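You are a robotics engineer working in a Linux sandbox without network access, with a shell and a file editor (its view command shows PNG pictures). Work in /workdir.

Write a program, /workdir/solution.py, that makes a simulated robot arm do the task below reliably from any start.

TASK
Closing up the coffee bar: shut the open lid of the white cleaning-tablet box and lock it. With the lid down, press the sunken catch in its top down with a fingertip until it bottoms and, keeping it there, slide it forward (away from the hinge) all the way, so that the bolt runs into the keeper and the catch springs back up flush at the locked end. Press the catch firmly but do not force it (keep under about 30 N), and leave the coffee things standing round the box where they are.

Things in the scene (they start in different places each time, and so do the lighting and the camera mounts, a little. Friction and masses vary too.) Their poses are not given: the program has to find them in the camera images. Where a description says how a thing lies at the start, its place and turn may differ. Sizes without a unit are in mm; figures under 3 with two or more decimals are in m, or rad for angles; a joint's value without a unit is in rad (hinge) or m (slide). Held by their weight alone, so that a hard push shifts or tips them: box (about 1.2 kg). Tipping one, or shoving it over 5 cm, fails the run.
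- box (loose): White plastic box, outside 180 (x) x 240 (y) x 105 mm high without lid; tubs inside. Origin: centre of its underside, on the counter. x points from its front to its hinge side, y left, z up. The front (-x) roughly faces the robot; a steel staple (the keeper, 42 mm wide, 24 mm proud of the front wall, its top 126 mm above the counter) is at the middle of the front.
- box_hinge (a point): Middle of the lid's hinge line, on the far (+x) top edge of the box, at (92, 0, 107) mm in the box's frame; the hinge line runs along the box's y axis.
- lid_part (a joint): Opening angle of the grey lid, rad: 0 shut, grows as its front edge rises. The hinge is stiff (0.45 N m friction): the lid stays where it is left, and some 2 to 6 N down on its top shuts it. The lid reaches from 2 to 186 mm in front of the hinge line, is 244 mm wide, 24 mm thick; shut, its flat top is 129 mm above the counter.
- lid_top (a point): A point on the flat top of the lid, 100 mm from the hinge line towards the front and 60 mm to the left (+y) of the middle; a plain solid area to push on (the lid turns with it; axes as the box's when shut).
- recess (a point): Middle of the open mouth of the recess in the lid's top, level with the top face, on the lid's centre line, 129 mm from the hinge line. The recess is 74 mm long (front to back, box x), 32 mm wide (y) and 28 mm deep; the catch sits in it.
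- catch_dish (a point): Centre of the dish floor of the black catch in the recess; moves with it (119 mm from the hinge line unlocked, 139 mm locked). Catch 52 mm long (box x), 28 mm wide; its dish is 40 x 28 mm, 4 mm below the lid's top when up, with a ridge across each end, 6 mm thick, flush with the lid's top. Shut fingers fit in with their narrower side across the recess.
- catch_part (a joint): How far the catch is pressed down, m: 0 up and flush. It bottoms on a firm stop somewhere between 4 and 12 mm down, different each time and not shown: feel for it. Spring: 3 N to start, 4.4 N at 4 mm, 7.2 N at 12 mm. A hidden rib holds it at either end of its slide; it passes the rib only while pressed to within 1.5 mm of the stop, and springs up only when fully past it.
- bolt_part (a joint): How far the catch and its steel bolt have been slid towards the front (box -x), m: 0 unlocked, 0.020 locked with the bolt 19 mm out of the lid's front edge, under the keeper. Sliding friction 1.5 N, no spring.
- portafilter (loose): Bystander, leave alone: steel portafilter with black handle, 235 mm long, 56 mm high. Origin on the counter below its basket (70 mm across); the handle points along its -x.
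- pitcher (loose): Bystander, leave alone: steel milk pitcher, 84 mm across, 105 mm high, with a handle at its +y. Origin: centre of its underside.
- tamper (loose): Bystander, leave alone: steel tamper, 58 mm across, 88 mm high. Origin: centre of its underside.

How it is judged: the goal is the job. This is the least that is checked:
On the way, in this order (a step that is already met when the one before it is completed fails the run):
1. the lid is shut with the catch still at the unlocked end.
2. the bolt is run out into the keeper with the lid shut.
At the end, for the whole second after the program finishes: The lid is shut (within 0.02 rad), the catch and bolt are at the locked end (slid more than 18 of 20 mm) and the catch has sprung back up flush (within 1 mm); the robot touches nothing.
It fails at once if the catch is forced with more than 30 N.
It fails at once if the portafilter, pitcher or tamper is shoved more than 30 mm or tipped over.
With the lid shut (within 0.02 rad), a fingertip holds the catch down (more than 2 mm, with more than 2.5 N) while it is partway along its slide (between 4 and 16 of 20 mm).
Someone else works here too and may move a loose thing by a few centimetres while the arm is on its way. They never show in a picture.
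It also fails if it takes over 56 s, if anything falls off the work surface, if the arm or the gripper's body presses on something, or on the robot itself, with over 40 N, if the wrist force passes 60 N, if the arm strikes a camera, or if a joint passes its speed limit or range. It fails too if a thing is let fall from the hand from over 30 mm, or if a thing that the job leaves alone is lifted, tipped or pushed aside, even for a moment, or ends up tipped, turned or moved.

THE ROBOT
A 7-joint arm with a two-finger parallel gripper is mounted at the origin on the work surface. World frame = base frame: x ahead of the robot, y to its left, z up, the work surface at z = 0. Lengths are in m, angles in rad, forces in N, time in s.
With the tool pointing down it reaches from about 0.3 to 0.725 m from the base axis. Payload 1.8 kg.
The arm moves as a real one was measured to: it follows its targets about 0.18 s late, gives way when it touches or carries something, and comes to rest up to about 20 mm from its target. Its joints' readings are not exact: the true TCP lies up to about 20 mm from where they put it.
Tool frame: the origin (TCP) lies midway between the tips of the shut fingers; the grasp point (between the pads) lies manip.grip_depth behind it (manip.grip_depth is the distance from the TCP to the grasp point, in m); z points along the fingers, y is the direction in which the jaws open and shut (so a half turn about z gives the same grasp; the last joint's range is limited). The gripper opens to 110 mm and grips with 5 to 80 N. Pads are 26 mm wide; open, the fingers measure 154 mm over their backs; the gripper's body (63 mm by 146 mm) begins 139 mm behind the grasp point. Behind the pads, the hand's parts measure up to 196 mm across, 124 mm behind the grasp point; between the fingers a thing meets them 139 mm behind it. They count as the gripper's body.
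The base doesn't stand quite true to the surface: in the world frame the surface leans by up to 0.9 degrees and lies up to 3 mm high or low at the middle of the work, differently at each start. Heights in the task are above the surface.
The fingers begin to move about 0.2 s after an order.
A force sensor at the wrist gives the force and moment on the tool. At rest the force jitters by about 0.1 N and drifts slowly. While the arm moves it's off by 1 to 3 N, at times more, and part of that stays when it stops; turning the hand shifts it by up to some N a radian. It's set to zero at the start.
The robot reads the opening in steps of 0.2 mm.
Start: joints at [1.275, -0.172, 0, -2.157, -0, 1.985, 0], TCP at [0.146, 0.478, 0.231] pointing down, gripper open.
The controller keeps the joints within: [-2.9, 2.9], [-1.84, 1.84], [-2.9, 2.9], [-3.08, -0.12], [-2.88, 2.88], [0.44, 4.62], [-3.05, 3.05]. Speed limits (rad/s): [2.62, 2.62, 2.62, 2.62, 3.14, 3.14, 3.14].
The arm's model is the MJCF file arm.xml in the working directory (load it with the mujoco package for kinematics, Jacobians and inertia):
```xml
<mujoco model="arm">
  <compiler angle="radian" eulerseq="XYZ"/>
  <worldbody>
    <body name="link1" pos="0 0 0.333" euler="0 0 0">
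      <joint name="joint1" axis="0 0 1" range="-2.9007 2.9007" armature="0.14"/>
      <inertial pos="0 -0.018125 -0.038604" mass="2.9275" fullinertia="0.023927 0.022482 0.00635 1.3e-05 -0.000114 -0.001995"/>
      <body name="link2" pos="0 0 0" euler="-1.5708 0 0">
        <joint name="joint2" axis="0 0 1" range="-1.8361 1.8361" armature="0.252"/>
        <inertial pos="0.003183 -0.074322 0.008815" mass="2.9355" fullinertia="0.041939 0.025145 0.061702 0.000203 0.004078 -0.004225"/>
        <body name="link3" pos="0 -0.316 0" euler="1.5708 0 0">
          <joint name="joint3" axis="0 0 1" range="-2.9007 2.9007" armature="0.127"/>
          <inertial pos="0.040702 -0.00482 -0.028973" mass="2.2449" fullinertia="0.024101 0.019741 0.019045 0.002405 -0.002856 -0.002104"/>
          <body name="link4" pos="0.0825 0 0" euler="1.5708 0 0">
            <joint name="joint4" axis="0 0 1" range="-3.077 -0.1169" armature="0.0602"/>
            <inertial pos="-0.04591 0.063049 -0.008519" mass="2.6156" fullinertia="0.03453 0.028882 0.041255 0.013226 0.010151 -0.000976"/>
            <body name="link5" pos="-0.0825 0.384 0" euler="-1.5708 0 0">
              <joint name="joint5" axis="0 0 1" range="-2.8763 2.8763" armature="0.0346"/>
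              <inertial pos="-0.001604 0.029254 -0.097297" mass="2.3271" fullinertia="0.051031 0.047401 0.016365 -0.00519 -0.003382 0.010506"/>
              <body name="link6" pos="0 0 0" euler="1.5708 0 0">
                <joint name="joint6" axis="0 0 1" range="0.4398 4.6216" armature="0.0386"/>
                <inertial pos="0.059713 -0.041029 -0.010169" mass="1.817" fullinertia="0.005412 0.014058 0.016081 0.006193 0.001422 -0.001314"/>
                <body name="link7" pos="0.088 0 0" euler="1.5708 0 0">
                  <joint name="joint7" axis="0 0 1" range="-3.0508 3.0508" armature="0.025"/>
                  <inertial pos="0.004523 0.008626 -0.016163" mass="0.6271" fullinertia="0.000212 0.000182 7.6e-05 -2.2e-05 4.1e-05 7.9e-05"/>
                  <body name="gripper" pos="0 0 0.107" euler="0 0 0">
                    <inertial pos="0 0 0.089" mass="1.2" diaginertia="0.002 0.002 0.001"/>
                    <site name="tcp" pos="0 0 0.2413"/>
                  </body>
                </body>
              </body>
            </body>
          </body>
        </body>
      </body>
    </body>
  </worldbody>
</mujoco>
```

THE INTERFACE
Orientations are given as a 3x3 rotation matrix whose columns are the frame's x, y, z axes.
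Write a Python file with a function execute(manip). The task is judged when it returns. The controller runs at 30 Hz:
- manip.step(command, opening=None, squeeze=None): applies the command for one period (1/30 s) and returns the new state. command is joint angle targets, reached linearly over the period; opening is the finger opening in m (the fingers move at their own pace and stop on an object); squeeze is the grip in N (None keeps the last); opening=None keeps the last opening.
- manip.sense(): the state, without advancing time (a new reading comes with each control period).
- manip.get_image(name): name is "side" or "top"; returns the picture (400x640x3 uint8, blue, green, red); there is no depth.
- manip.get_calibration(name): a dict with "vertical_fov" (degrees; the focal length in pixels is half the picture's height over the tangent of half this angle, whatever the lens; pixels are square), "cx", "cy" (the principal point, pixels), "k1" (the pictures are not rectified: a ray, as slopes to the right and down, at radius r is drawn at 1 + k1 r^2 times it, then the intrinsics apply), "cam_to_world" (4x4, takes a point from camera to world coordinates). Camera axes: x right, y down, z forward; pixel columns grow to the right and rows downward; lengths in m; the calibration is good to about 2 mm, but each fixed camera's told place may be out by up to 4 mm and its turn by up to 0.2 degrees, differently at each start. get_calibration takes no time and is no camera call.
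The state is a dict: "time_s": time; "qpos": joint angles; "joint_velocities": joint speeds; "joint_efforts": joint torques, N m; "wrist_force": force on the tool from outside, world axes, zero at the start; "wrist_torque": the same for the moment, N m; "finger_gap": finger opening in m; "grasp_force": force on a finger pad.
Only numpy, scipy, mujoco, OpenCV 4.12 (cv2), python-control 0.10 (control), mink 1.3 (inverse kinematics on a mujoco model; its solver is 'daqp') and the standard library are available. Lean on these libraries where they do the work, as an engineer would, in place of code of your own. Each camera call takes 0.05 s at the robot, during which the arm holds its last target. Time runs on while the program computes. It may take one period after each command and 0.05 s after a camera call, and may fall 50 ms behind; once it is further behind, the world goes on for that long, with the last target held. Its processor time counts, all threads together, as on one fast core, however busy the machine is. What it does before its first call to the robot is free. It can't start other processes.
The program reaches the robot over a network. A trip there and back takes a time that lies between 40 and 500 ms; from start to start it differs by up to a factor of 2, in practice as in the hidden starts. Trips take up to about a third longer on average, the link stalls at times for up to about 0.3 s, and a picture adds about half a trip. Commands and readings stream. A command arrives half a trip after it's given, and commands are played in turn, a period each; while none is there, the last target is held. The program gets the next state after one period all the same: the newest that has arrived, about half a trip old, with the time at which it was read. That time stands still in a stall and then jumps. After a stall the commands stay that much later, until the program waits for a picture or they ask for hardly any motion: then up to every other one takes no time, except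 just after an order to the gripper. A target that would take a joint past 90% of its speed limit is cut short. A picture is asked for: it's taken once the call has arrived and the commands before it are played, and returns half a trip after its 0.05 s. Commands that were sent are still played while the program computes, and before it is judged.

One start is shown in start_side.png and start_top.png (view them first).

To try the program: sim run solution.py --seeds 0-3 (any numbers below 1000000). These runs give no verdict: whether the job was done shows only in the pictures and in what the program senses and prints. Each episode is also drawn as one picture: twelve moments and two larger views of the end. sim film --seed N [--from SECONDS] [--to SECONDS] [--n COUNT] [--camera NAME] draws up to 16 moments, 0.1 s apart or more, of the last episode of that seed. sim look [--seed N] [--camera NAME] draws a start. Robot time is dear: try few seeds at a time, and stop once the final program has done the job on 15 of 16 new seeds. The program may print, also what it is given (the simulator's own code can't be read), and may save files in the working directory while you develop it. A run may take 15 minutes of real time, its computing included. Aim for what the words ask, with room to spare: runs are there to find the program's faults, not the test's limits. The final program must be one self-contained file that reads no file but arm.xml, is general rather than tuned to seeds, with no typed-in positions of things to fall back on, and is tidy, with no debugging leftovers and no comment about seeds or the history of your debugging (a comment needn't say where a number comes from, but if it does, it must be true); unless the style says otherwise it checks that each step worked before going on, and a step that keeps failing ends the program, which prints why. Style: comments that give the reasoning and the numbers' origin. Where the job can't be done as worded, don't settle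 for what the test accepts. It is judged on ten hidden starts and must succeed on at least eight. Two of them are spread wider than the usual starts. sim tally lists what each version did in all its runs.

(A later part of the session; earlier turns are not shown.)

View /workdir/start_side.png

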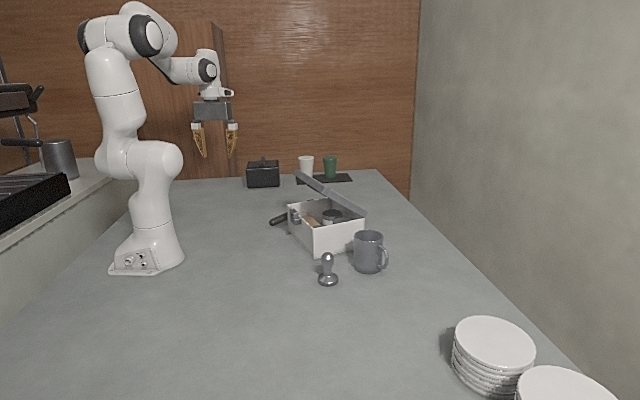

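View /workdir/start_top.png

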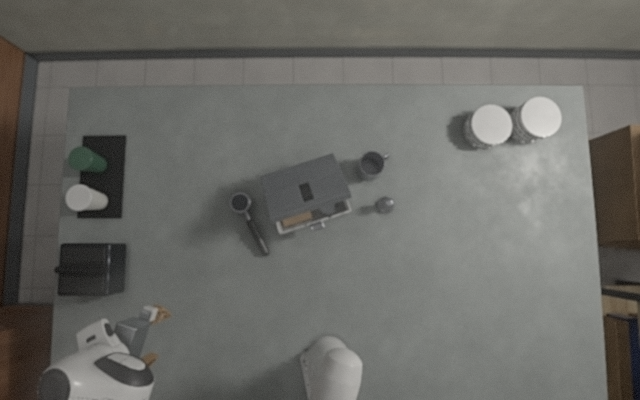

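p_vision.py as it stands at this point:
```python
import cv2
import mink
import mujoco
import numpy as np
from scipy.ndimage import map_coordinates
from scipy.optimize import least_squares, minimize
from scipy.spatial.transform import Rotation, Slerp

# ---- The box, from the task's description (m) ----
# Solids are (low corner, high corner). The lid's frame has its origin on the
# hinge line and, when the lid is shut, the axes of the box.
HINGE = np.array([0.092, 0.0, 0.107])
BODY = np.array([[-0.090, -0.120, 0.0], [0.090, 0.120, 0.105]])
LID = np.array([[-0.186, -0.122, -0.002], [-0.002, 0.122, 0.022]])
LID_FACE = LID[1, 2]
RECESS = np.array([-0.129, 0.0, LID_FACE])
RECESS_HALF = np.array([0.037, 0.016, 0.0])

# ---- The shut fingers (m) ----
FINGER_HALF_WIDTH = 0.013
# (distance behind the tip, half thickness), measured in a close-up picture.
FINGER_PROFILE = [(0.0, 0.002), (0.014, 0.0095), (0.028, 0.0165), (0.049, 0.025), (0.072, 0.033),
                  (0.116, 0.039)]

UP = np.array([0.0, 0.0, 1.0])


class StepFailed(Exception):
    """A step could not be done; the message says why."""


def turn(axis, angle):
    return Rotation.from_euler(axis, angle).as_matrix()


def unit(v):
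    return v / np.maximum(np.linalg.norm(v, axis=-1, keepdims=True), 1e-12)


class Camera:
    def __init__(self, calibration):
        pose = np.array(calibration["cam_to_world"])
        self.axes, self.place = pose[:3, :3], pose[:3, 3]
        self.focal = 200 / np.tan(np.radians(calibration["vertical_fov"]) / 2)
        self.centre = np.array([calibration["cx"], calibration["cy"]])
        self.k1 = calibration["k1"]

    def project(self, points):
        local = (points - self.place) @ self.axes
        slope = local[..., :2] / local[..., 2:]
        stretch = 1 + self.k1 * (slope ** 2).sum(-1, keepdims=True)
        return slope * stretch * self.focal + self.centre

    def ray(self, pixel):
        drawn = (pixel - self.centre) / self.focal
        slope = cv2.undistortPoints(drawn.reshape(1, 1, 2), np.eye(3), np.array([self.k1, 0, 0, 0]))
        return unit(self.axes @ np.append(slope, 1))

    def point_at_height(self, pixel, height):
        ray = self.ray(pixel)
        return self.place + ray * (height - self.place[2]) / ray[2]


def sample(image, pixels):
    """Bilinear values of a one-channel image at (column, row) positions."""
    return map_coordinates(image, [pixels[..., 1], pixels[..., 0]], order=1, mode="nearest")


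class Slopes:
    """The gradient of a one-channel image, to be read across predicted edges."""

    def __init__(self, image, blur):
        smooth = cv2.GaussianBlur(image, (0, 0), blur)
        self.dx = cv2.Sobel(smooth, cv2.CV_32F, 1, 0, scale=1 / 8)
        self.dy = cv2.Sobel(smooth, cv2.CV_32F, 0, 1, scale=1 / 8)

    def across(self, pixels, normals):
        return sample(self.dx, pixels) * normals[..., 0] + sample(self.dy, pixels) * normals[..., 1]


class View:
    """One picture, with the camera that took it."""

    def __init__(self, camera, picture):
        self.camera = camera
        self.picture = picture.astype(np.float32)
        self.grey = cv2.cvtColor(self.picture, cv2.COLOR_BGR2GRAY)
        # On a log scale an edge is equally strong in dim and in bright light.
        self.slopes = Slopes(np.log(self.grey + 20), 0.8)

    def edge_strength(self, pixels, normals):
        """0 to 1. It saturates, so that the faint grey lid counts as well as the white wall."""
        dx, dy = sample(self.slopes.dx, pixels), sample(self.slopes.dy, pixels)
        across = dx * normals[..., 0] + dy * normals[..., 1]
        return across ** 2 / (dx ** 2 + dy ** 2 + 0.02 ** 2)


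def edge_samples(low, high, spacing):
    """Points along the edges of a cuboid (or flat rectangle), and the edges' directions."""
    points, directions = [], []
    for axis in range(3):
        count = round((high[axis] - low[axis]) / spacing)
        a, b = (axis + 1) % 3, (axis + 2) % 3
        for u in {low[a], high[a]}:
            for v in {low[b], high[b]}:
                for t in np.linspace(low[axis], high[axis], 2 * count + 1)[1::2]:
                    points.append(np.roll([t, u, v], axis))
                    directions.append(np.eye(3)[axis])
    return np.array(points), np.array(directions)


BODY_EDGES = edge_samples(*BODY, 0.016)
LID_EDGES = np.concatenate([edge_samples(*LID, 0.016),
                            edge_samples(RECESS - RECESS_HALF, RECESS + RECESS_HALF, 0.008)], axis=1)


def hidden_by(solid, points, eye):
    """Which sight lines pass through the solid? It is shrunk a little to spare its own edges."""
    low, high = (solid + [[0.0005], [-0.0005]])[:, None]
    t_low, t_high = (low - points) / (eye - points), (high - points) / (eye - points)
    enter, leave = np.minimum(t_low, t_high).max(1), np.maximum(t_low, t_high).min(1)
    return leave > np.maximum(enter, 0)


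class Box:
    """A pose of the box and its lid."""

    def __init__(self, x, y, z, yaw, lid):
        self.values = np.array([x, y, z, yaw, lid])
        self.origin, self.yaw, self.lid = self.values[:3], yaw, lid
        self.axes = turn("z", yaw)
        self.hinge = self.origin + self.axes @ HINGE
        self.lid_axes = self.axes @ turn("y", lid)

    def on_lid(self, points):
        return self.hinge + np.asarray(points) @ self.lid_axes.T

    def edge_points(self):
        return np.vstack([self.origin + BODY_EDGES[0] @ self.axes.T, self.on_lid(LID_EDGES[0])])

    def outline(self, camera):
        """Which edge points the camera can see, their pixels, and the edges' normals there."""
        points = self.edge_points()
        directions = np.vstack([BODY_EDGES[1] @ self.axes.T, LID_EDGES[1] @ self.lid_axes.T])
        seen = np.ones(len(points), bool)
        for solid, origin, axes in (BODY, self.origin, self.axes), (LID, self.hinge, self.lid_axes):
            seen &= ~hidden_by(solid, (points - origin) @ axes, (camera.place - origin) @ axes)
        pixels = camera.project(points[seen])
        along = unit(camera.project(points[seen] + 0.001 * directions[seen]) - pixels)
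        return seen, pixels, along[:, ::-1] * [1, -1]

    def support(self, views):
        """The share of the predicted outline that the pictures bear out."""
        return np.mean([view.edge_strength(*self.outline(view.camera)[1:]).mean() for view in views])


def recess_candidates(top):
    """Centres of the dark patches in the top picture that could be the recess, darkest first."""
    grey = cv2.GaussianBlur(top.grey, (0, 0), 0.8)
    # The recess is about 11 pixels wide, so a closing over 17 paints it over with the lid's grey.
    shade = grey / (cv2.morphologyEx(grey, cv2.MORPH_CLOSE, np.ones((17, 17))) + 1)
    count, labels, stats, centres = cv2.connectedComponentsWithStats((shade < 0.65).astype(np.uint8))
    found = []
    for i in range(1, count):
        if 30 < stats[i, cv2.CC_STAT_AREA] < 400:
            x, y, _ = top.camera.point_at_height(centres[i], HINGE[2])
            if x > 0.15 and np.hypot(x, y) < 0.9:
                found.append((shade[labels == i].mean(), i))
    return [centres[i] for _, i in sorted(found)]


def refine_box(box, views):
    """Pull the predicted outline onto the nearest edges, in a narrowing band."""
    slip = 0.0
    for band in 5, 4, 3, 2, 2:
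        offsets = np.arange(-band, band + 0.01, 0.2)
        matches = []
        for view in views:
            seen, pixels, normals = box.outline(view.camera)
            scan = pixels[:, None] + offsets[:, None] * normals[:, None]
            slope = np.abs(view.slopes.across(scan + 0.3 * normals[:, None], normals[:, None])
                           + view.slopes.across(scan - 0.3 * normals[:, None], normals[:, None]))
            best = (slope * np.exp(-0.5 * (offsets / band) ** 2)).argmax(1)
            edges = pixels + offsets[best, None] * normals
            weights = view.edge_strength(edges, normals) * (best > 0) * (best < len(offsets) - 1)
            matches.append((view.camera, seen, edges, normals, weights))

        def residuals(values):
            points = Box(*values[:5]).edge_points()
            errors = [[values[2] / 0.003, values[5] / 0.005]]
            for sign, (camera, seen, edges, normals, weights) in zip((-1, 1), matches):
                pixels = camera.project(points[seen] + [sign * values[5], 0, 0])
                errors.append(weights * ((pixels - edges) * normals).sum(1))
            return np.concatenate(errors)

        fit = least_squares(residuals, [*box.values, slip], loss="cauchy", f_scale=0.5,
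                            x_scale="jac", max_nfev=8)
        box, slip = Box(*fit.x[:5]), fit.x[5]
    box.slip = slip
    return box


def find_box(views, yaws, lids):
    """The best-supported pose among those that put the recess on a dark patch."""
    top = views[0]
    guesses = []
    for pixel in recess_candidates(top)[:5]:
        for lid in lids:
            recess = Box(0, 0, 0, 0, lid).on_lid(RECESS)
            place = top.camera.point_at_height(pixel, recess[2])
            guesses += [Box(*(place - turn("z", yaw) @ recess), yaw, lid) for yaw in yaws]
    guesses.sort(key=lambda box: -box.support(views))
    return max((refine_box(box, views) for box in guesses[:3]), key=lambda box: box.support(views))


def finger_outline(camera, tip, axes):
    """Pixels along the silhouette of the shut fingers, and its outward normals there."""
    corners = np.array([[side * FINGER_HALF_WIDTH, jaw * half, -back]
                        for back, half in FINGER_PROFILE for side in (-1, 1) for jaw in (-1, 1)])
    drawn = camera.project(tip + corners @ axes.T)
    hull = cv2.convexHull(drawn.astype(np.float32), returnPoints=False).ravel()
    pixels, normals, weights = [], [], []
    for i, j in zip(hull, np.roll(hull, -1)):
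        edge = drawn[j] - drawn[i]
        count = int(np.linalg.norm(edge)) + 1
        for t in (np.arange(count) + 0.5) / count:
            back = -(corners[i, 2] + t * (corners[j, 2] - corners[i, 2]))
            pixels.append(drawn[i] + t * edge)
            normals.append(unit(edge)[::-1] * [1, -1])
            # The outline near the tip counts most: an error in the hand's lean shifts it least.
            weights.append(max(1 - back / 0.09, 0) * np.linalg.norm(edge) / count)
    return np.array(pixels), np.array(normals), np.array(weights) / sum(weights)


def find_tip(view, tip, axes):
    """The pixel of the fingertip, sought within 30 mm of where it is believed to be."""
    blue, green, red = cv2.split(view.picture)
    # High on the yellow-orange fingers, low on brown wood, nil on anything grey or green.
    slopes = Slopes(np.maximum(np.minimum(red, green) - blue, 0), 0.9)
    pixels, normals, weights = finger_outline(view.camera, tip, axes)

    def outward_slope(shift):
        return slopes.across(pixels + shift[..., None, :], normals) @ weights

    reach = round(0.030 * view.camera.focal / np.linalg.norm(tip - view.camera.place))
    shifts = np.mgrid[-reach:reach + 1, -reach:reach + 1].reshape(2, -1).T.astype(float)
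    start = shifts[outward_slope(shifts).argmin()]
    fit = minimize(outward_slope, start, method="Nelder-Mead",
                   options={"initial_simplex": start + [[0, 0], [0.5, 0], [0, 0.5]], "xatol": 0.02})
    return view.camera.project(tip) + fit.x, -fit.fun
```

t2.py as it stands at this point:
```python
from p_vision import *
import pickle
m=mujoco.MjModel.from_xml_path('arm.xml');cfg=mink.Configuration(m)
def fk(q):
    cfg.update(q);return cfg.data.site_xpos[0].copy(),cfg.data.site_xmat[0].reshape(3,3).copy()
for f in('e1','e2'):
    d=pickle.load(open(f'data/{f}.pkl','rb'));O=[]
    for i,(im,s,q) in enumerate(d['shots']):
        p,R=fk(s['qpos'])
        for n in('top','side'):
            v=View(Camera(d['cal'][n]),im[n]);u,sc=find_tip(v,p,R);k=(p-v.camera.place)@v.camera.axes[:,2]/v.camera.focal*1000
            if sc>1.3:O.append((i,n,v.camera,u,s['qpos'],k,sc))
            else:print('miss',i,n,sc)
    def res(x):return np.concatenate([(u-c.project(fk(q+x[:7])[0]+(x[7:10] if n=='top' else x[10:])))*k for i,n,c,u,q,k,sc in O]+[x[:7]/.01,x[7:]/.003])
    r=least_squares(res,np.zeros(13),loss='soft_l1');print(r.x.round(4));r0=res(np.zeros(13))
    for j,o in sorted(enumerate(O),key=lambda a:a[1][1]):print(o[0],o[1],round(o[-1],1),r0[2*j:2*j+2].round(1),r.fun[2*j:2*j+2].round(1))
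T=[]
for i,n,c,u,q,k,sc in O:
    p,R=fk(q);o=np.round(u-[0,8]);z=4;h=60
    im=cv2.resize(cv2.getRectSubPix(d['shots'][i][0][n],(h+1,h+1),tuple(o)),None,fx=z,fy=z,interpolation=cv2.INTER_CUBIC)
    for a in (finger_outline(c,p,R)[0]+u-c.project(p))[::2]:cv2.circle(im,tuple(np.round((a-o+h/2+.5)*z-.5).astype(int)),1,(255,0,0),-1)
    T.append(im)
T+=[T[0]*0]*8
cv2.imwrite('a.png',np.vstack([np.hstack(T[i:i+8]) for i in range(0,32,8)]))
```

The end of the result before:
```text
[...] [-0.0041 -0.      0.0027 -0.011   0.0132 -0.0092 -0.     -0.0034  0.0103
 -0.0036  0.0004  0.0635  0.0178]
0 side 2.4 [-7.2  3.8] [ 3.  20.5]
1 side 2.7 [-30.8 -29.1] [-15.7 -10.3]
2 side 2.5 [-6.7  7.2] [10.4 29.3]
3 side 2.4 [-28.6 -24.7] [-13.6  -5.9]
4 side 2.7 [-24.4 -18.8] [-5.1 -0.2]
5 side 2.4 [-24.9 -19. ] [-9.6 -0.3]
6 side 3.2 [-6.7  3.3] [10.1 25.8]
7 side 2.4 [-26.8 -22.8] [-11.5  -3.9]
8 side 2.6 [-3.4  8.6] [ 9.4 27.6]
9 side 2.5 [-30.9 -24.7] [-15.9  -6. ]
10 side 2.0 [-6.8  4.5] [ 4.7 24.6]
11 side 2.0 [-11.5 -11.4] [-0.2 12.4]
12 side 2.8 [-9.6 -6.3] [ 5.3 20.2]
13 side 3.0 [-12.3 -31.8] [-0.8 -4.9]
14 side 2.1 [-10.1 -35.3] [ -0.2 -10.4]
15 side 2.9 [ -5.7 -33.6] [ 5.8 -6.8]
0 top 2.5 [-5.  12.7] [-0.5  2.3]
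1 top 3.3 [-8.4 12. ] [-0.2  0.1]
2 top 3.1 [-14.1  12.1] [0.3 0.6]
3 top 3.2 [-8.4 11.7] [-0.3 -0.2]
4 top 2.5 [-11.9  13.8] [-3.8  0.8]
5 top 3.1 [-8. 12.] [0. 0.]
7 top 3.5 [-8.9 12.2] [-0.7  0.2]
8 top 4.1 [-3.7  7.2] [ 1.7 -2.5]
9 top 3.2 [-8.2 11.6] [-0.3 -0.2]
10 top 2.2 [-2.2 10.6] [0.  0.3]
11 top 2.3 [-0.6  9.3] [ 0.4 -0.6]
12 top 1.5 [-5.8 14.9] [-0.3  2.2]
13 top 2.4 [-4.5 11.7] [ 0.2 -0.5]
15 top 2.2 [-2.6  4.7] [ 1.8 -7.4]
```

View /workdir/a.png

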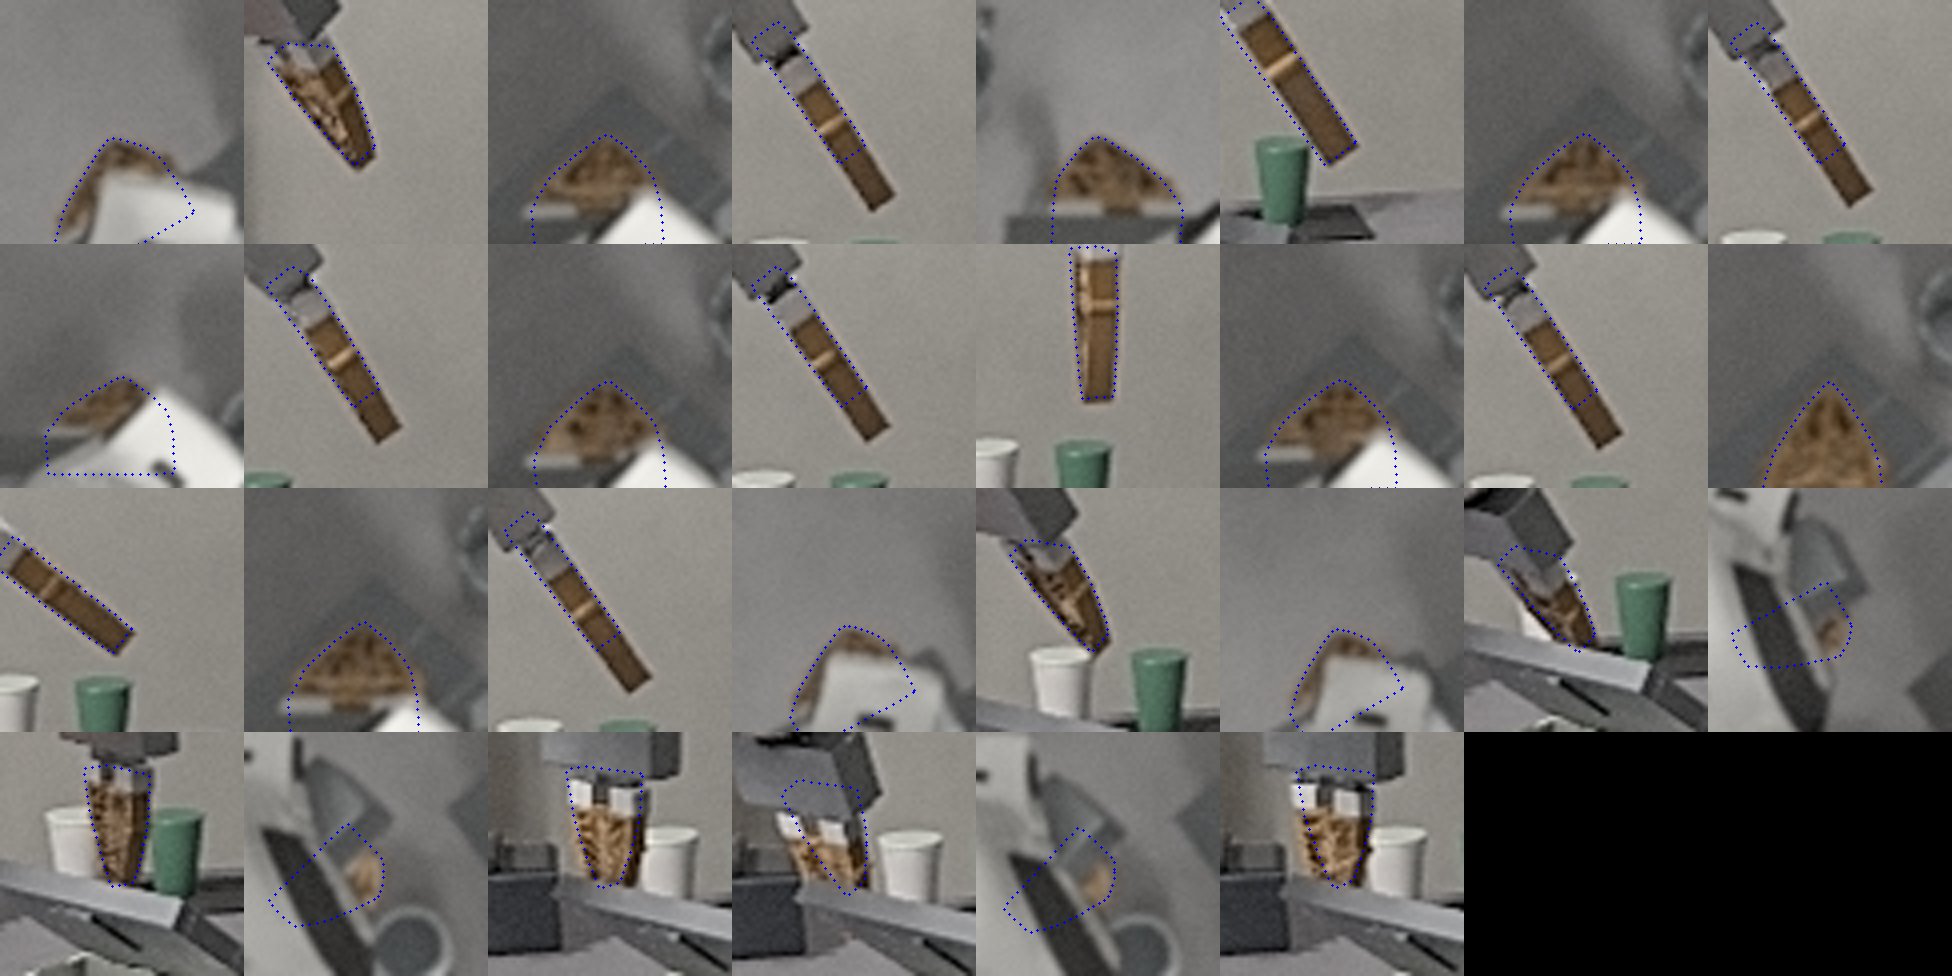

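```bash
cd /workdir; python - <<'E'
s=open('p_vision.py').read()
s=s.replace("weights.append(max(1 - back / 0.09, 0) * np.linalg.norm(edge) / count)","weights.append(np.exp(-back / 0.025) * np.linalg.norm(edge) / count)")
s=s.replace('''    def outward_slope(shift):
        return slopes.across(pixels + shift[..., None, :], normals) @ weights
''','''    def misfit(shift):
        # The colour tells the fingers from other things; the brightness has the sharper edges.
        # Both saturate, so that one highlight cannot outweigh the rest of the outline.
        shifted = pixels + shift[..., None, :]
        colour = slopes.across(shifted, normals)
        bright = np.abs(view.slopes.across(shifted, normals))
        return (colour / (np.abs(colour) + 2) - 0.7 * bright / (bright + 0.08)) @ weights
''').replace("outward_slope","misfit")
open('p_vision.py','w').write(s)
E
sed -i 's/sc>1.3/sc>.55 and not(f=="e2" and i>=12) and not (n=="top" and i==0)/; s/round(o\[-1\],1)/round(o[-1],2)/; s/x\[:7\]\/.01/x[:7]\/.015/' t2.py; sed -i 's/range(0,32,8)/range(0,24,8)/' t2.py; python t2.py
```

View /workdir/a.png

```text
miss 0 top 0.6132310513549372
miss 1 top 0.20111773867817442
miss 5 top 0.3121793327906143
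miss 6 top 0.3276614845821604
miss 7 top 0.4094750718715384
miss 8 top 0.3291676276091292
[ 0.0044  0.0056  0.0097 -0.001   0.0147 -0.0182 -0.      0.0006 -0.0026
 -0.      0.0019 -0.0005 -0.0015]
0 side 0.93 [-10.5   4.7] [ 0.1 -0.7]
1 side 1.02 [-5.6  2.4] [ 0.8 -0.6]
2 side 1.1 [-6.3  4.9] [-1.2 -0.9]
3 side 1.12 [-3.1  8.4] [-0.8  0.2]
4 side 0.96 [-1.2  9.8] [0.6 2.8]
5 side 1.15 [7.2 2.3] [0.3 0.6]
6 side 1.2 [11.4  5.1] [-0.6  0. ]
7 side 1.29 [12.3  6.2] [0.2 1.1]
8 side 1.08 [12.2  4.2] [ 0.5 -0.6]
2 top 0.88 [-4.   6.1] [ 0.5 -0.2]
3 top 0.91 [-1.9  5.6] [-0.4  1.5]
4 top 0.82 [-0.2  2.4] [ 0.1 -1. ]
miss 0 top 0.9493407426622664
miss 6 top 0.1541270921880434
miss 12 top 0.5814658901738127
miss 12 side 1.0519568744259415
miss 13 top 0.7212780350632296
miss 13 side 0.9624983036890535
miss 14 top 0.41093592057717615
miss 14 side 0.8259341316613621
miss 15 top 0.6995721227835845
miss 15 side 0.9342314599957833
[ 0.0015 -0.0048  0.0009 -0.013   0.0255 -0.0033  0.     -0.0071  0.0055
  0.0002  0.0013 -0.0002 -0.0035]
0 side 1.04 [-5.5  8.5] [ 0.1 -2. ]
1 side 1.01 [-5.6 10.1] [-0.  -0.2]
2 side 1.02 [-4.5  8.5] [ 0. -0.]
3 side 1.01 [-5.3 10.6] [0.2 0.3]
4 side 1.03 [-5.7 11.1] [-0.1  1.3]
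5 side 0.99 [-5.3 10.5] [0.2 0.3]
6 side 1.07 [-6.8  6.4] [-0.4  0.2]
7 side 1.01 [-5.7 10.5] [0.1 0.2]
8 side 1.05 [-1.7 10.8] [1.2 0.9]
9 side 1.0 [-5.3 11. ] [0.1 0.6]
10 side 1.0 [-4.4  9.2] [ 0.1 -0.7]
11 side 0.89 [ -8.5 -11.6] [ -5.3 -20.8]
1 top 0.81 [-9.  15.6] [-0.5  0.6]
2 top 1.03 [-13.1  12.8] [ 0.4 -0.2]
3 top 0.82 [-8.4 15.1] [0.  0.2]
4 top 0.87 [-9.5 13.8] [-1.2 -1. ]
5 top 0.82 [-7.9 15.7] [0.3 0.8]
7 top 0.84 [-8.4 15.3] [0.2 0.2]
8 top 0.87 [-4.9 13.9] [0.1 1.4]
9 top 0.85 [-8.2 15.4] [-0.1  0.5]
10 top 0.88 [-2.8 12.2] [ 0.1 -1.9]
11 top 0.91 [-1.2 11.8] [-0.1 -1. ]
```

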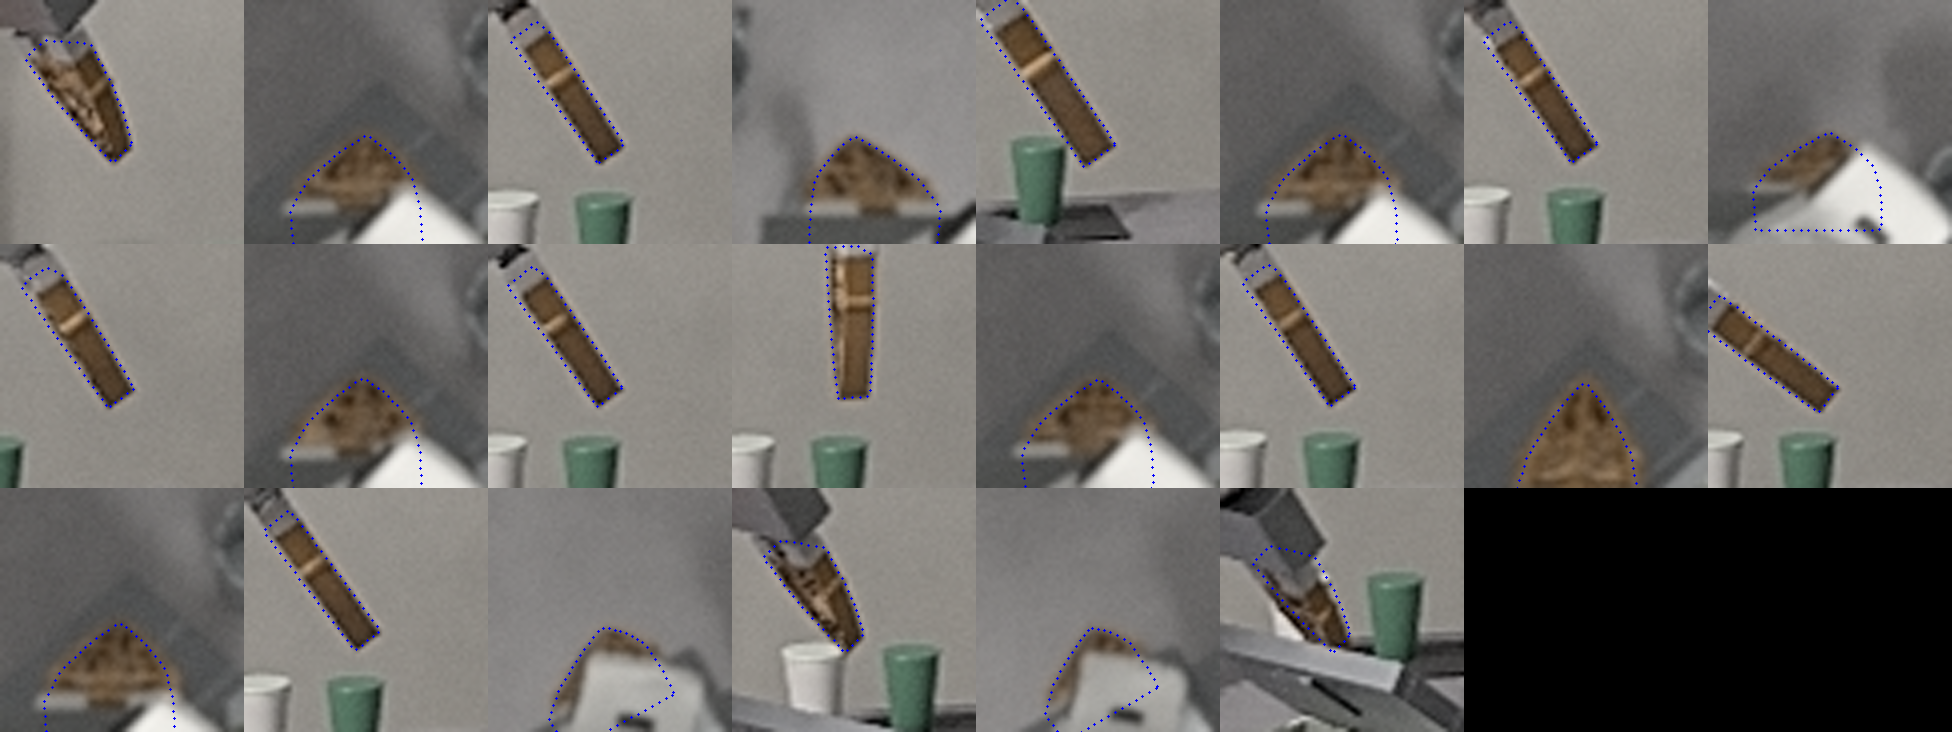

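```bash
cd /workdir; python - <<'E'
s=open('p_vision.py').read()
a=s.index('def recess_candidates');b=s.index('def refine_box')
s=s[:a]+'''def recess_candidates(top):
    """Centres of the dark patches in the top picture that could be the recess, likeliest first."""
    grey = cv2.GaussianBlur(top.grey, (0, 0), 0.8)
    # The recess is about 11 pixels wide, so a closing over 17 paints it over with the lid's grey.
    shade = grey / (cv2.morphologyEx(grey, cv2.MORPH_CLOSE, np.ones((17, 17))) + 1)
    found = []
    for limit in 0.65, 0.82:    # the laxer limit is for a catch that reflects a lamp
        count, labels, stats, centres = cv2.connectedComponentsWithStats(np.uint8(shade < limit))
        for i in range(1, count):
            if 30 < stats[i, cv2.CC_STAT_AREA] < 400:
                x, y, _ = top.camera.point_at_height(centres[i], HINGE[2])
                if x > 0.15 and np.hypot(x, y) < 0.9:    # ahead of the robot and near its reach
                    found.append((limit, shade[labels == i].mean(), *centres[i]))
    return [np.array(patch[2:]) for patch in sorted(found)]


'''+s[b:]
a=s.index('def find_box');b=s.index('def finger_outline')
s=s[:a]+'''def best_supported(boxes, views):
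    return max(boxes, key=lambda box: box.support(views))


def find_box(views):
    """Put the recess on each dark patch in turn and try all turns and lid angles there."""
    top, fits = views[0], []
    for pixel in recess_candidates(top)[:16]:
        guesses = []
        for lid in np.arange(0, 1.45, 0.1):
            recess = Box(0, 0, 0, 0, lid).on_lid(RECESS)
            place = top.camera.point_at_height(pixel, recess[2])
            guesses += [Box(*(place - turn("z", yaw) @ recess), yaw, lid)
                        for yaw in bearing(place) + np.arange(-1.2, 1.21, 0.08)]
        guesses.sort(key=lambda box: -box.support(views))
        fits.append(best_supported([refine_box(box, views) for box in guesses[:4]], views))
        if fits[-1].support(views) > SUPPORT_SURE:
            break
    if not fits or best_supported(fits, views).support(views) < SUPPORT_LEAST:
        raise StepFailed("the box is not to be found in the pictures")
    return best_supported(fits, views)


def follow_box(box, views):
    """Find the box again within 7 cm and 0.3 rad of where it was; the arm may hide part of it."""
    shifts = np.mgrid[-14:15, -14:15, 0:1].reshape(3, -1).T * 0.005
    guesses = []
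    for yaw in box.yaw + np.arange(-0.3, 0.31, 0.06):
        turned, score = Box(*box.origin, yaw, box.lid), 0
        for view in views:
            seen, _, normals = turned.outline(view.camera)
            pixels = view.camera.project(turned.edge_points()[seen][::2] + shifts[:, None])
            score = score + view.edge_strength(pixels, normals[::2]).mean(1)
        guesses.append(Box(*(box.origin + shifts[score.argmax()]), yaw, box.lid))
    starts = box, best_supported(guesses, views)
    found = best_supported([refine_box(start, views) for start in starts], views)
    print("follow", found.values.round(4), round(found.slip,4), [round(found.support([v]),2) for v in views]) #DBG
    if found.support(views) < SUPPORT_LEAST:
        raise StepFailed("the box is no longer near where it was")
    return found


'''+s[b:]
s=s.replace('''def unit(v)''','''def bearing(point):
    return np.arctan2(point[1], point[0])


def unit(v)''').replace("UP = np","SUPPORT_SURE, SUPPORT_LEAST = 0.55, 0.35\nUP = np")
open('p_vision.py','w').write(s)
E
cat > p_arm.py <<'E'


PERIOD = 1 / 30
DISH = np.array([-0.119, 0.0, LID_FACE - 0.004])


def hand_axes(yaw, lean=0.0):
    """Fingers down, jaws across the direction `yaw`, the tip swung that way by `lean`."""
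    return turn("z", yaw) @ turn("y", -lean) @ np.diag([1.0, -1.0, -1.0])


class Arm:
    def __init__(self, manip):
        self.manip = manip
        model = mujoco.MjModel.from_xml_path("arm.xml")
        model.jnt_range[:] += [0.1, -0.1]
        model.jnt_range[3, 1] = -0.8
        self.solver, self.scratch = mink.Configuration(model), mink.Configuration(model)
        self.reach = mink.FrameTask("tcp", "site", position_cost=1.0, orientation_cost=0.1)
        self.posture = mink.PostureTask(model, cost=[0, 0, 0.02, 0, 0, 0, 0])
        self.posture.set_target(np.zeros(7))
        self.limits = [mink.ConfigurationLimit(model)]
        self.errors = np.zeros(10)
        self.sightings = []
        self.state = manip.sense()
        self.command = np.array(self.state["qpos"])
        self.target, self.axes = self.pose(self.command, self.errors)
        self.force_zero = np.zeros(3)
        self.stale = 0

    def pose(self, joints, errors):
        self.scratch.update(joints + errors[:7])
        site = self.scratch.data.site("tcp")
        return site.xpos + errors[7:], site.xmat.reshape(3, 3).copy()

    @property
    def tip(self):
        return self.pose(self.state["qpos"], self.errors)[0]

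    @property
    def force(self):
        return self.state["wrist_force"] - self.force_zero

    def step(self):
        self.reach.set_target(mink.SE3.from_rotation_and_translation(
            mink.SO3.from_matrix(self.axes), self.target - self.errors[7:]))
        self.solver.update(self.command + self.errors[:7])
        for _ in range(3):
            velocity = mink.solve_ik(self.solver, [self.reach, self.posture], 1.0, "daqp",
                                     damping=1e-4, limits=self.limits)
            self.solver.integrate_inplace(velocity, 1.0)
        change = self.solver.q - self.errors[:7] - self.command
        self.command = self.command + change / max(1, np.abs(change).max() / (1.8 * PERIOD))
        state = self.manip.step(self.command)
        self.stale = self.stale + 1 if state["time_s"] == self.state["time_s"] else 0
        self.state = state

    def wait(self, seconds):
        for _ in range(round(seconds / PERIOD)):
            self.step()

    def move(self, points, axes, seconds):
        curve = BPoly(np.array([self.target, *points])[:, None], [0, 1])
        turning = Slerp([0, 1], Rotation.from_matrix([self.axes, axes]))
        for t in np.linspace(0, 1, round(seconds / PERIOD) + 1)[1:]:
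            progress = min(t ** 3 * (10 - 15 * t + 6 * t ** 2), 1)
            self.target, self.axes = curve(progress), turning(progress).as_matrix()
            self.step()

    def creep(self, velocity):
        if self.stale < 2:
            self.target = self.target + velocity * PERIOD
        self.step()

    def settle(self, goal):
        good = 0
        for _ in range(75):
            miss = goal - self.tip
            good = good + 1 if np.linalg.norm(miss*[1,1,.5]) < 0.002 else 0
            if good == 5:
                break
            self.creep(np.clip(2.5 * miss, -0.025, 0.025))

    def tare(self):
        readings = []
        for _ in range(6):
            self.step()
            readings.append(self.state["wrist_force"])
        self.force_zero = np.mean(readings, axis=0)

    def sight(self, view, spread):
        joints = np.array(self.state["qpos"])
        tip, axes = self.pose(joints, self.errors)
        pixel, quality = find_tip(view, tip, axes)
        print("sight", self.state["time_s"], (pixel - view.camera.project(tip)).round(2), round(quality,2)) #DBG
        if quality < 0.6:
            return False
        self.sightings.append((joints, view.camera, pixel, spread))

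        def residuals(errors):
            misses = [(camera.project(self.pose(joints, errors)[0]) - pixel) / spread
                      for joints, camera, pixel, spread in self.sightings]
            return np.concatenate([errors[:7] / 0.015, errors[7:] / 0.004, *misses])

        self.errors = least_squares(residuals, self.errors, loss="soft_l1", f_scale=2, x_scale=0.01).x
        self.target, self.axes = self.pose(self.command, self.errors)
        return True


def execute(manip):
    arm = Arm(manip)
    manip.arm = arm
    cams = {n: Camera(manip.get_calibration(n)) for n in ("top", "side")}
    def look():
        v = [View(cams[n], manip.get_image(n)) for n in ("top", "side")]
        arm.state = manip.sense()
        return v
    manip.step(arm.command, 0.0, 40)
    box = find_box(look())
    print(box.values.round(4), box.slip)
    def contact(b, lid, r, off=0):
        return Box(*b.values[:4], lid).on_lid([-r, 0.06, LID_FACE + off]) + FINGER_HALF_WIDTH * b.axes[:, 0]
    h = contact(box, box.lid, .145, .05)
    arm.move([[*arm.target[:2], .43], [*h[:2], .43], h], hand_axes(box.yaw), 2.8); arm.wait(.3)
    V = look(); box = follow_box(box, V); arm.sight(V[1], [.3, .4])
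    arm.tare()
    arm.move([contact(box, box.lid, .145, .0)], hand_axes(box.yaw), 1.0)
    for t in np.linspace(0, 1, round(box.lid / .35 / PERIOD)):
        arm.target = contact(box, box.lid * (1 - t), .145 - .01 * t); arm.step()
        if np.linalg.norm(arm.force) > 15: break
    for i in range(120):
        arm.creep(-UP * np.clip(.003 * (14 - arm.force[2]), -.02, .02))
        if arm.force[2] > 10: break
    box = Box(*box.values[:4], 0)
    print("lid touch", (arm.tip - box.on_lid(RECESS)) @ box.axes, arm.state['time_s'])
    az = bearing(box.origin)
    aside = turn("z", az + .75) @ [.45, 0, .25]
    arm.move([arm.target + .13 * UP, aside], hand_axes(az+.75), 1.8); arm.wait(.1)
    box = follow_box(box, look())
    cams['top'].place[0] += box.slip; cams['side'].place[0] -= box.slip
    for lean, T in (.95, 1.8), (.55, 1.):
        arm.move([turn("z", az) @ [.62, 0, .22]], hand_axes(az, lean), T); arm.wait(.35)
        V = look(); arm.sight(V[1], [.3, .4]); arm.sight(V[0], [.3, 1.5])
    box = Box(*box.values[:4], 0)
    dish = box.on_lid(DISH)
    arm.move([dish + .1 * UP, dish + .035 * UP], hand_axes(box.yaw), 1.6); arm.wait(.25)
    arm.settle(dish + .02 * UP)
    V = look(); follow_box(box, V); arm.sight(V[1], [.2, .3])
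    print(arm.errors.round(4))
    arm.settle(dish + .012 * UP); arm.tare()
    manip.box = box; manip.t0 = arm.state['time_s']
    for i in range(120):
        f = arm.force @ box.axes; e = (dish - arm.tip) @ box.axes
        v = 2 * e if f[2] < 2 else .001 * f
        v[2] = -np.clip(.002 * (13 - f[2]), -.015, .015)
        arm.creep(box.axes @ v)
    for i in range(130):
        f = arm.force @ box.axes
        arm.creep(box.axes @ [-.015, .001 * f[1], -np.clip(.002 * (13 - f[2]), -.015, .015)])
        if f[0] > 9: break
    for i in range(30):
        f = arm.force @ box.axes
        arm.creep(box.axes @ [.002*(f[0]-2), .001 * f[1], -np.clip(.002 * (13 - f[2]), -.015, .015)])
    for i in range(90):
        f = arm.force @ box.axes
        arm.creep(box.axes @ [.002*(f[0]), .001 * f[1], .018])
    look()
    arm.move([arm.target + .13 * UP, aside], hand_axes(az+.75), 1.8); arm.wait(.1)
    follow_box(box, look())
E
sed -i 's/^from scipy.ndimage/from scipy.interpolate import BPoly\nfrom scipy.ndimage/' p_vision.py
cat > p_log.py <<'E'

_execute=execute
def execute(m):
    import pickle
    class W:
        def __init__(s): s.log=[];s.ims=[];s.grip_depth=m.grip_depth
        def sense(s): return m.sense()
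        def get_calibration(s,n): return m.get_calibration(n)
        def get_image(s,n):
            im=m.get_image(n);s.ims.append((n,im,m.sense()));return im
        def step(s,c,*a,**k):
            st=m.step(c,*a,**k);A=s.arm;s.log.append(np.r_[st['time_s'],A.target,A.pose(st['qpos'],A.errors)[0],st['wrist_force']-A.force_zero,st['wrist_torque']]);return st
    w=W()
    try:_execute(w)
    finally:
        cal={n:m.get_calibration(n) for n in('top','side')};tag='%d'%(cal['top']['cam_to_world'][0,3]*1e6);print('tag',tag)
        pickle.dump(dict(log=np.array(w.log),ims=w.ims,cal=cal,box=w.box.values,t0=w.t0),open('data/r%s.pkl'%tag,'wb'))
E
cat > plot.py <<'E'
import sys,re,pickle,matplotlib;matplotlib.use('Agg');import matplotlib.pyplot as P
from p_vision import *
tags=re.findall(r'tag (\d+)',open('out.txt').read());seeds=re.findall(r'seed (\d+):',open('out.txt').read())
if len(sys.argv)>1: tags=[tags[seeds.index(s)] for s in sys.argv[1:]];seeds=sys.argv[1:]
f,A=P.subplots(3,len(tags),figsize=(max(10,5*len(tags)),12),squeeze=False);T=[]
for a,t,sd in zip(A.T,tags,seeds):
    d=pickle.load(open(f'data/r{t}.pkl','rb'));L=d['log'];b=Box(*d['box']);o=b.on_lid([-.119,0,.018]);k=L[:,0]>d['t0']-.5
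    a[0].plot(L[~k,0],L[~k,7:10]@b.axes);a[0].set_title(sd);L=L[k];L=L[L[:,6]<.17]
    a[1].plot(L[:,0],(L[:,4:7]-o)@b.axes*1e3);a[1].set_prop_cycle(None);a[1].plot(L[:,0],(L[:,1:4]-o)@b.axes*1e3,':');a[1].set_ylim(-55,20);a[2].plot(L[:,0],L[:,7:10]@b.axes)
    for x in a:x.grid()
    row=[]
    for n in('top','side'):
        I=[im for m,im,s in d['ims'] if m==n];c=Camera(d['cal'][n]).project(b.on_lid([-.15,0,.022]))
        for i in ((2,-1) if n=='top' else (2,-3,-2,-1)):row.append(cv2.resize(cv2.convertScaleAbs(cv2.getRectSubPix(I[i],(51,51),tuple(c.round())),alpha=1.4),None,fx=6,fy=6,interpolation=cv2.INTER_CUBIC))
    T.append(np.hstack(row))
P.tight_layout();P.savefig('a.png',dpi=90);cv2.imwrite('b.png',np.vstack(T))
E
cat p_vision.py p_arm.py p_log.py > dev.py; sim run dev.py --seeds 0-2 | tee out.txt; python plot.py
```

View /workdir/a.png

View /workdir/b.png

```text
seed 0: ran (36.98 s, 1.19 s of it while the program computed)
  peaks (forces smoothed over 0.04 s; joint_speed as a share of its limit): {'wrist_N': 14.6, 'joint_speed': 0.57}
  printed:
    [ 0.478  -0.0177  0.0026 -0.1622  0.8677] -0.0003383757231317944
    follow [ 0.478  -0.0165  0.002  -0.161   0.8683] -0.0002 [np.float64(0.56), np.float64(0.76)]
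    sight 4.125 [-2.23  1.13] 1.14
    lid touch [0.00813689 0.05637536 0.00185687] 8.7167
    follow [ 0.4792 -0.0172  0.0018 -0.1612 -0.0096] -0.001 [np.float64(0.75), np.float64(0.7)]
    sight 13.625 [-0.12  0.53] 0.96
    sight 13.625 [0.51 0.6 ] 0.99
    sight 15.3 [ 0.65 -0.16] 0.91
    sight 15.3 [-1.47 -0.06] 0.95
    follow [ 0.4801 -0.0156  0.0014 -0.1642 -0.0102] -0.0007 [np.float64(0.45), np.float64(0.69)]
    sight 18.4417 [-0.62 -0.38] 1.02
    [ 0.0023  0.0071 -0.0004 -0.0105  0.0206  0.0006  0.     -0.0006  0.0012
      0.0033]
    follow [ 0.467  -0.0147  0.0014 -0.1557 -0.0069] -0.0004 [np.float64(0.78), np.float64(0.72)]
    tag 391364
seed 1: ran (36.1 s, 1.28 s of it while the program computed)
  peaks (forces smoothed over 0.04 s; joint_speed as a share of its limit): {'wrist_N': 14.18, 'joint_speed': 0.57}
  printed:
    [ 0.5051  0.1381 -0.0065  0.7113  0.6517] 0.0015709160685906671
    follow [ 0.505   0.1378 -0.0068  0.71    0.6533] 0.0017 [np.float64(0.68), np.float64(0.8)]
    sight 4.1917 [-2.42  1.32] 1.09
    lid touch [0.00850112 0.06261267 0.00768912] 7.65
    follow [ 0.5045  0.1369 -0.0051  0.7008 -0.0027] 0.0031 [np.float64(0.64), np.float64(0.72)]
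    sight 12.65 [0.31 1.81] 0.93
    sight 12.65 [-1.3   0.56] 0.91
    sight 14.35 [-0.21  0.19] 0.96
    sight 14.35 [-1.76  0.11] 0.86
    follow [ 0.5037  0.1369 -0.0061  0.7041  0.0051] 0.0009 [np.float64(0.42), np.float64(0.78)]
    sight 17.5 [-0.21 -0.55] 1.05
    [ 0.0067  0.0089  0.0035 -0.0107  0.0249 -0.0115  0.      0.0011  0.0035
      0.0026]
    follow [ 0.4938  0.1265 -0.0056  0.7089 -0.002 ] 0.0007 [np.float64(0.74), np.float64(0.75)]
    tag 392206
seed 2: ran (37.28 s, 1.27 s of it while the program computed)
  peaks (forces smoothed over 0.04 s; joint_speed as a share of its limit): {'wrist_N': 13.73, 'joint_speed': 0.57}
  printed:
    [0.5386 0.0473 0.0019 0.118  0.7751] -0.0011824432068592776
    follow [0.5385 0.0485 0.0016 0.1186 0.7733] -0.0009 [np.float64(0.69), np.float64(0.71)]
    sight 4.125 [-3.11  1.22] 1.18
    lid touch [ 0.00684787  0.05727713 -0.00141473] 8.6583
    follow [ 0.5391  0.0475  0.0014  0.1127 -0.0139] -0.0009 [np.float64(0.69), np.float64(0.53)]
    sight 13.5917 [ 0.41 -0.37] 1.04
    sight 13.5917 [3.79 0.15] 0.95
    sight 15.2583 [-0.07 -2.13] 0.99
    sight 15.2583 [-1.05 -0.88] 0.9
    follow [ 0.5387  0.0465  0.0022  0.1182 -0.0149] -0.0003 [np.float64(0.36), np.float64(0.54)]
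    sight 18.4667 [ 0.14 -0.44] 1.0
    [ 0.0025  0.0015 -0.0003 -0.0062  0.022   0.0051  0.     -0.0062 -0.0004
      0.0002]
    follow [ 0.5233  0.0461  0.0013  0.1182 -0.0115] -0.0001 [np.float64(0.6), np.float64(0.55)]
    tag 382228
seed 0 drawn, picture: /workdir/pics/film_21_0.png
seed 1 drawn, picture: /workdir/pics/film_21_1.png
seed 2 drawn, picture: /workdir/pics/film_21_2.png
3 run
```

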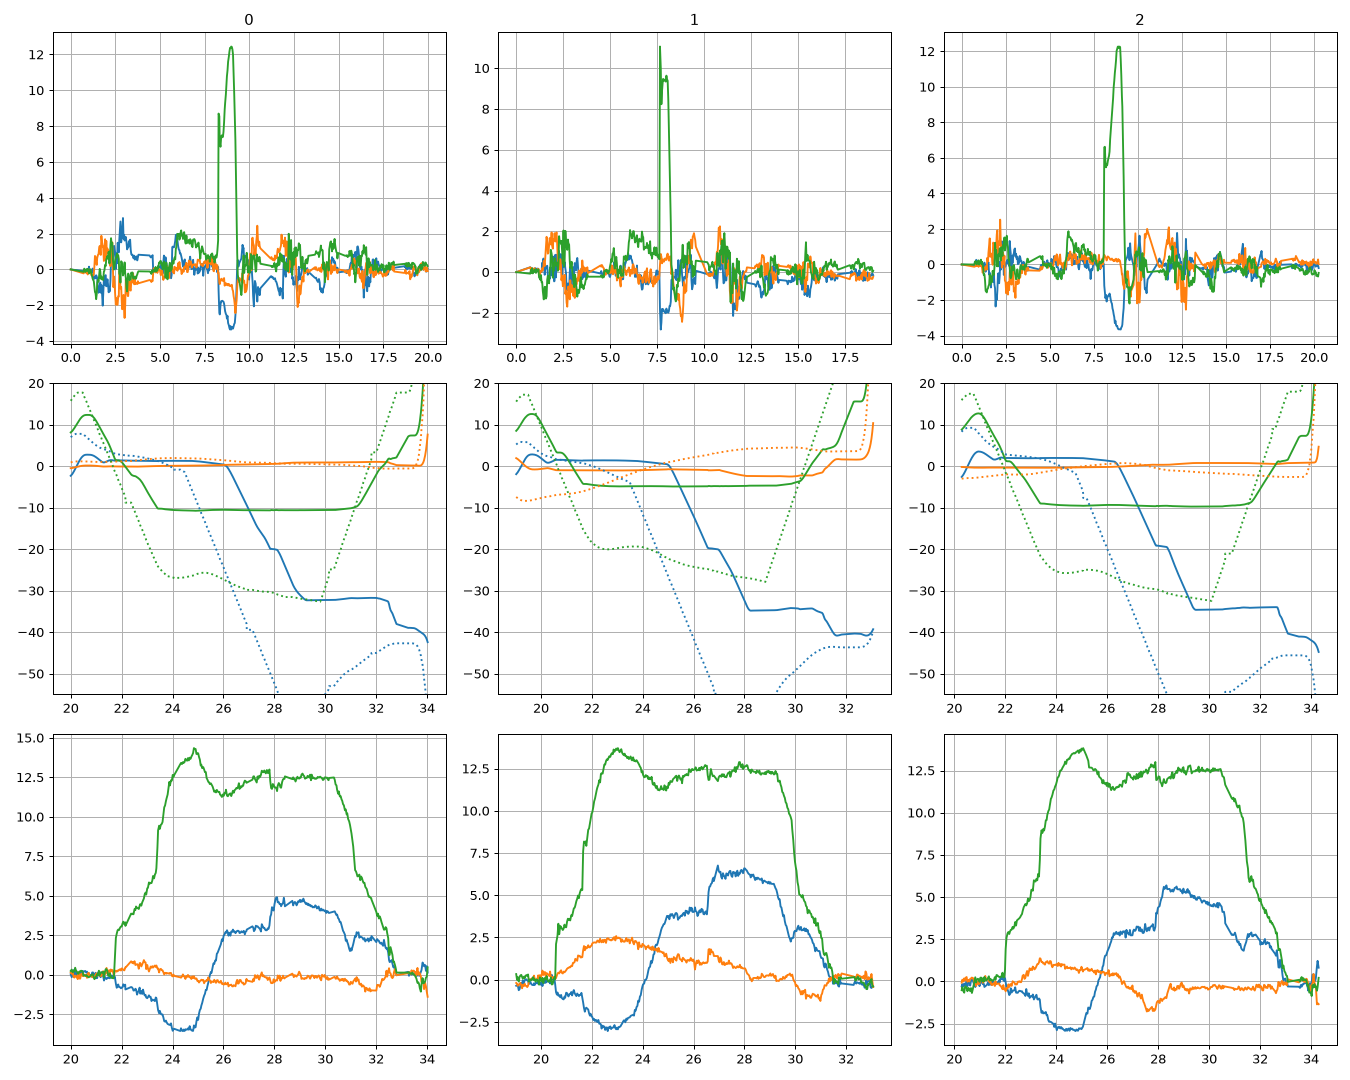

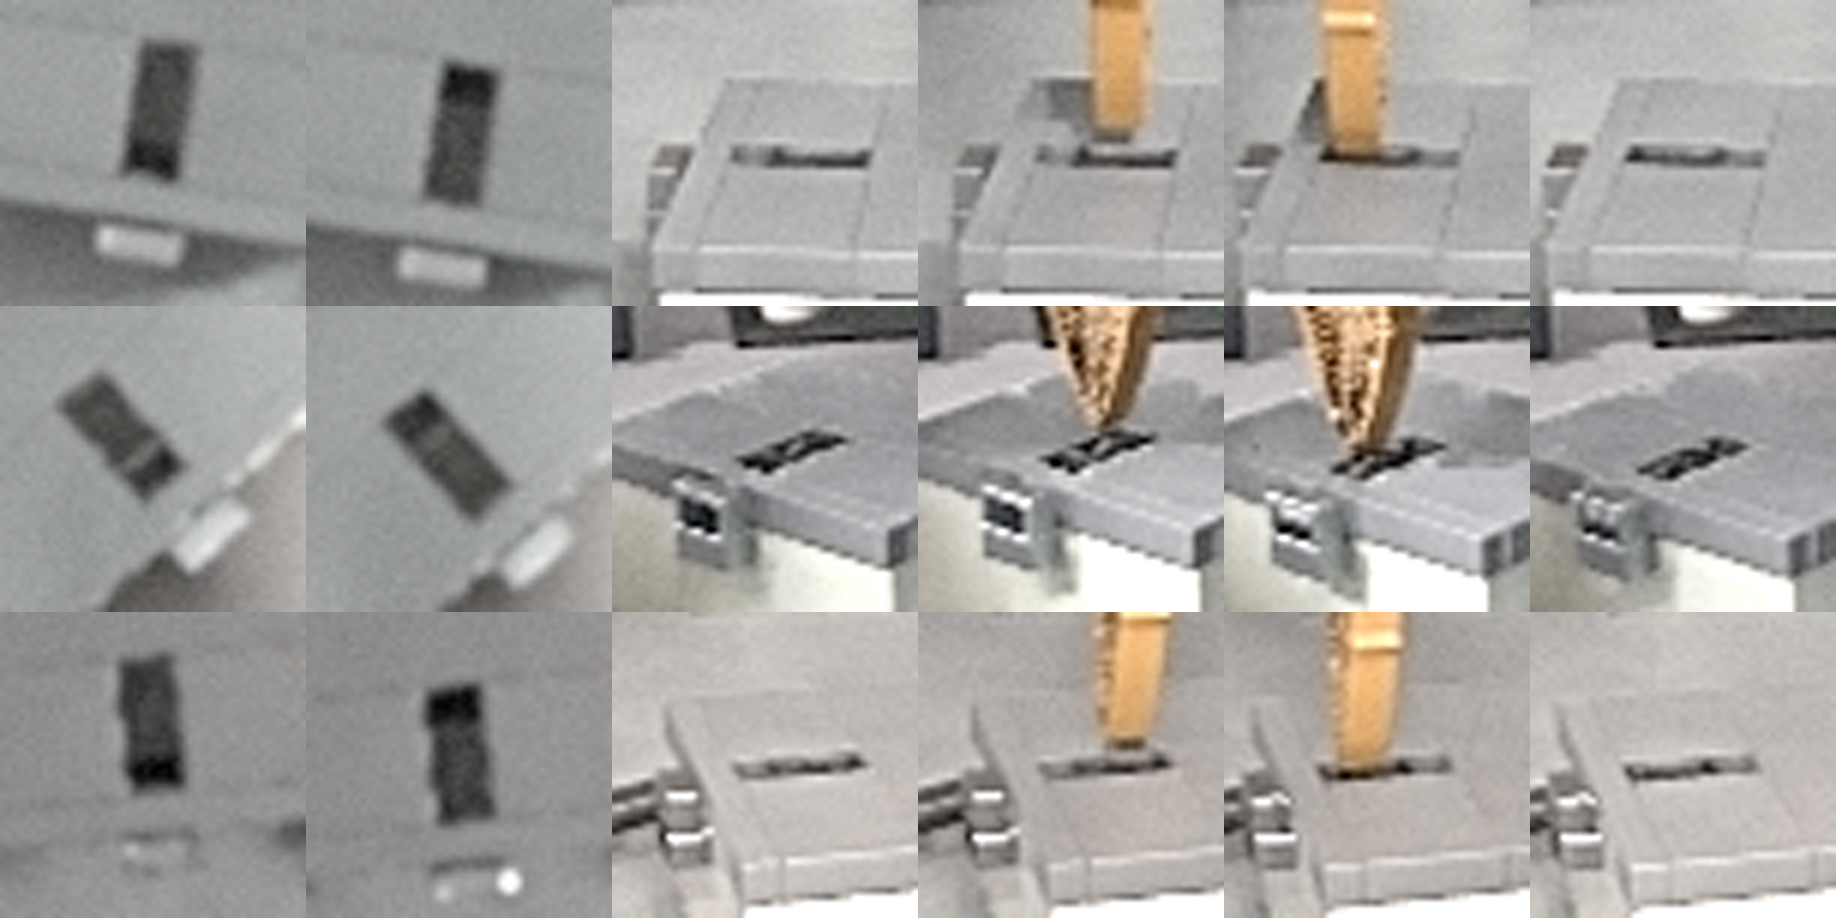

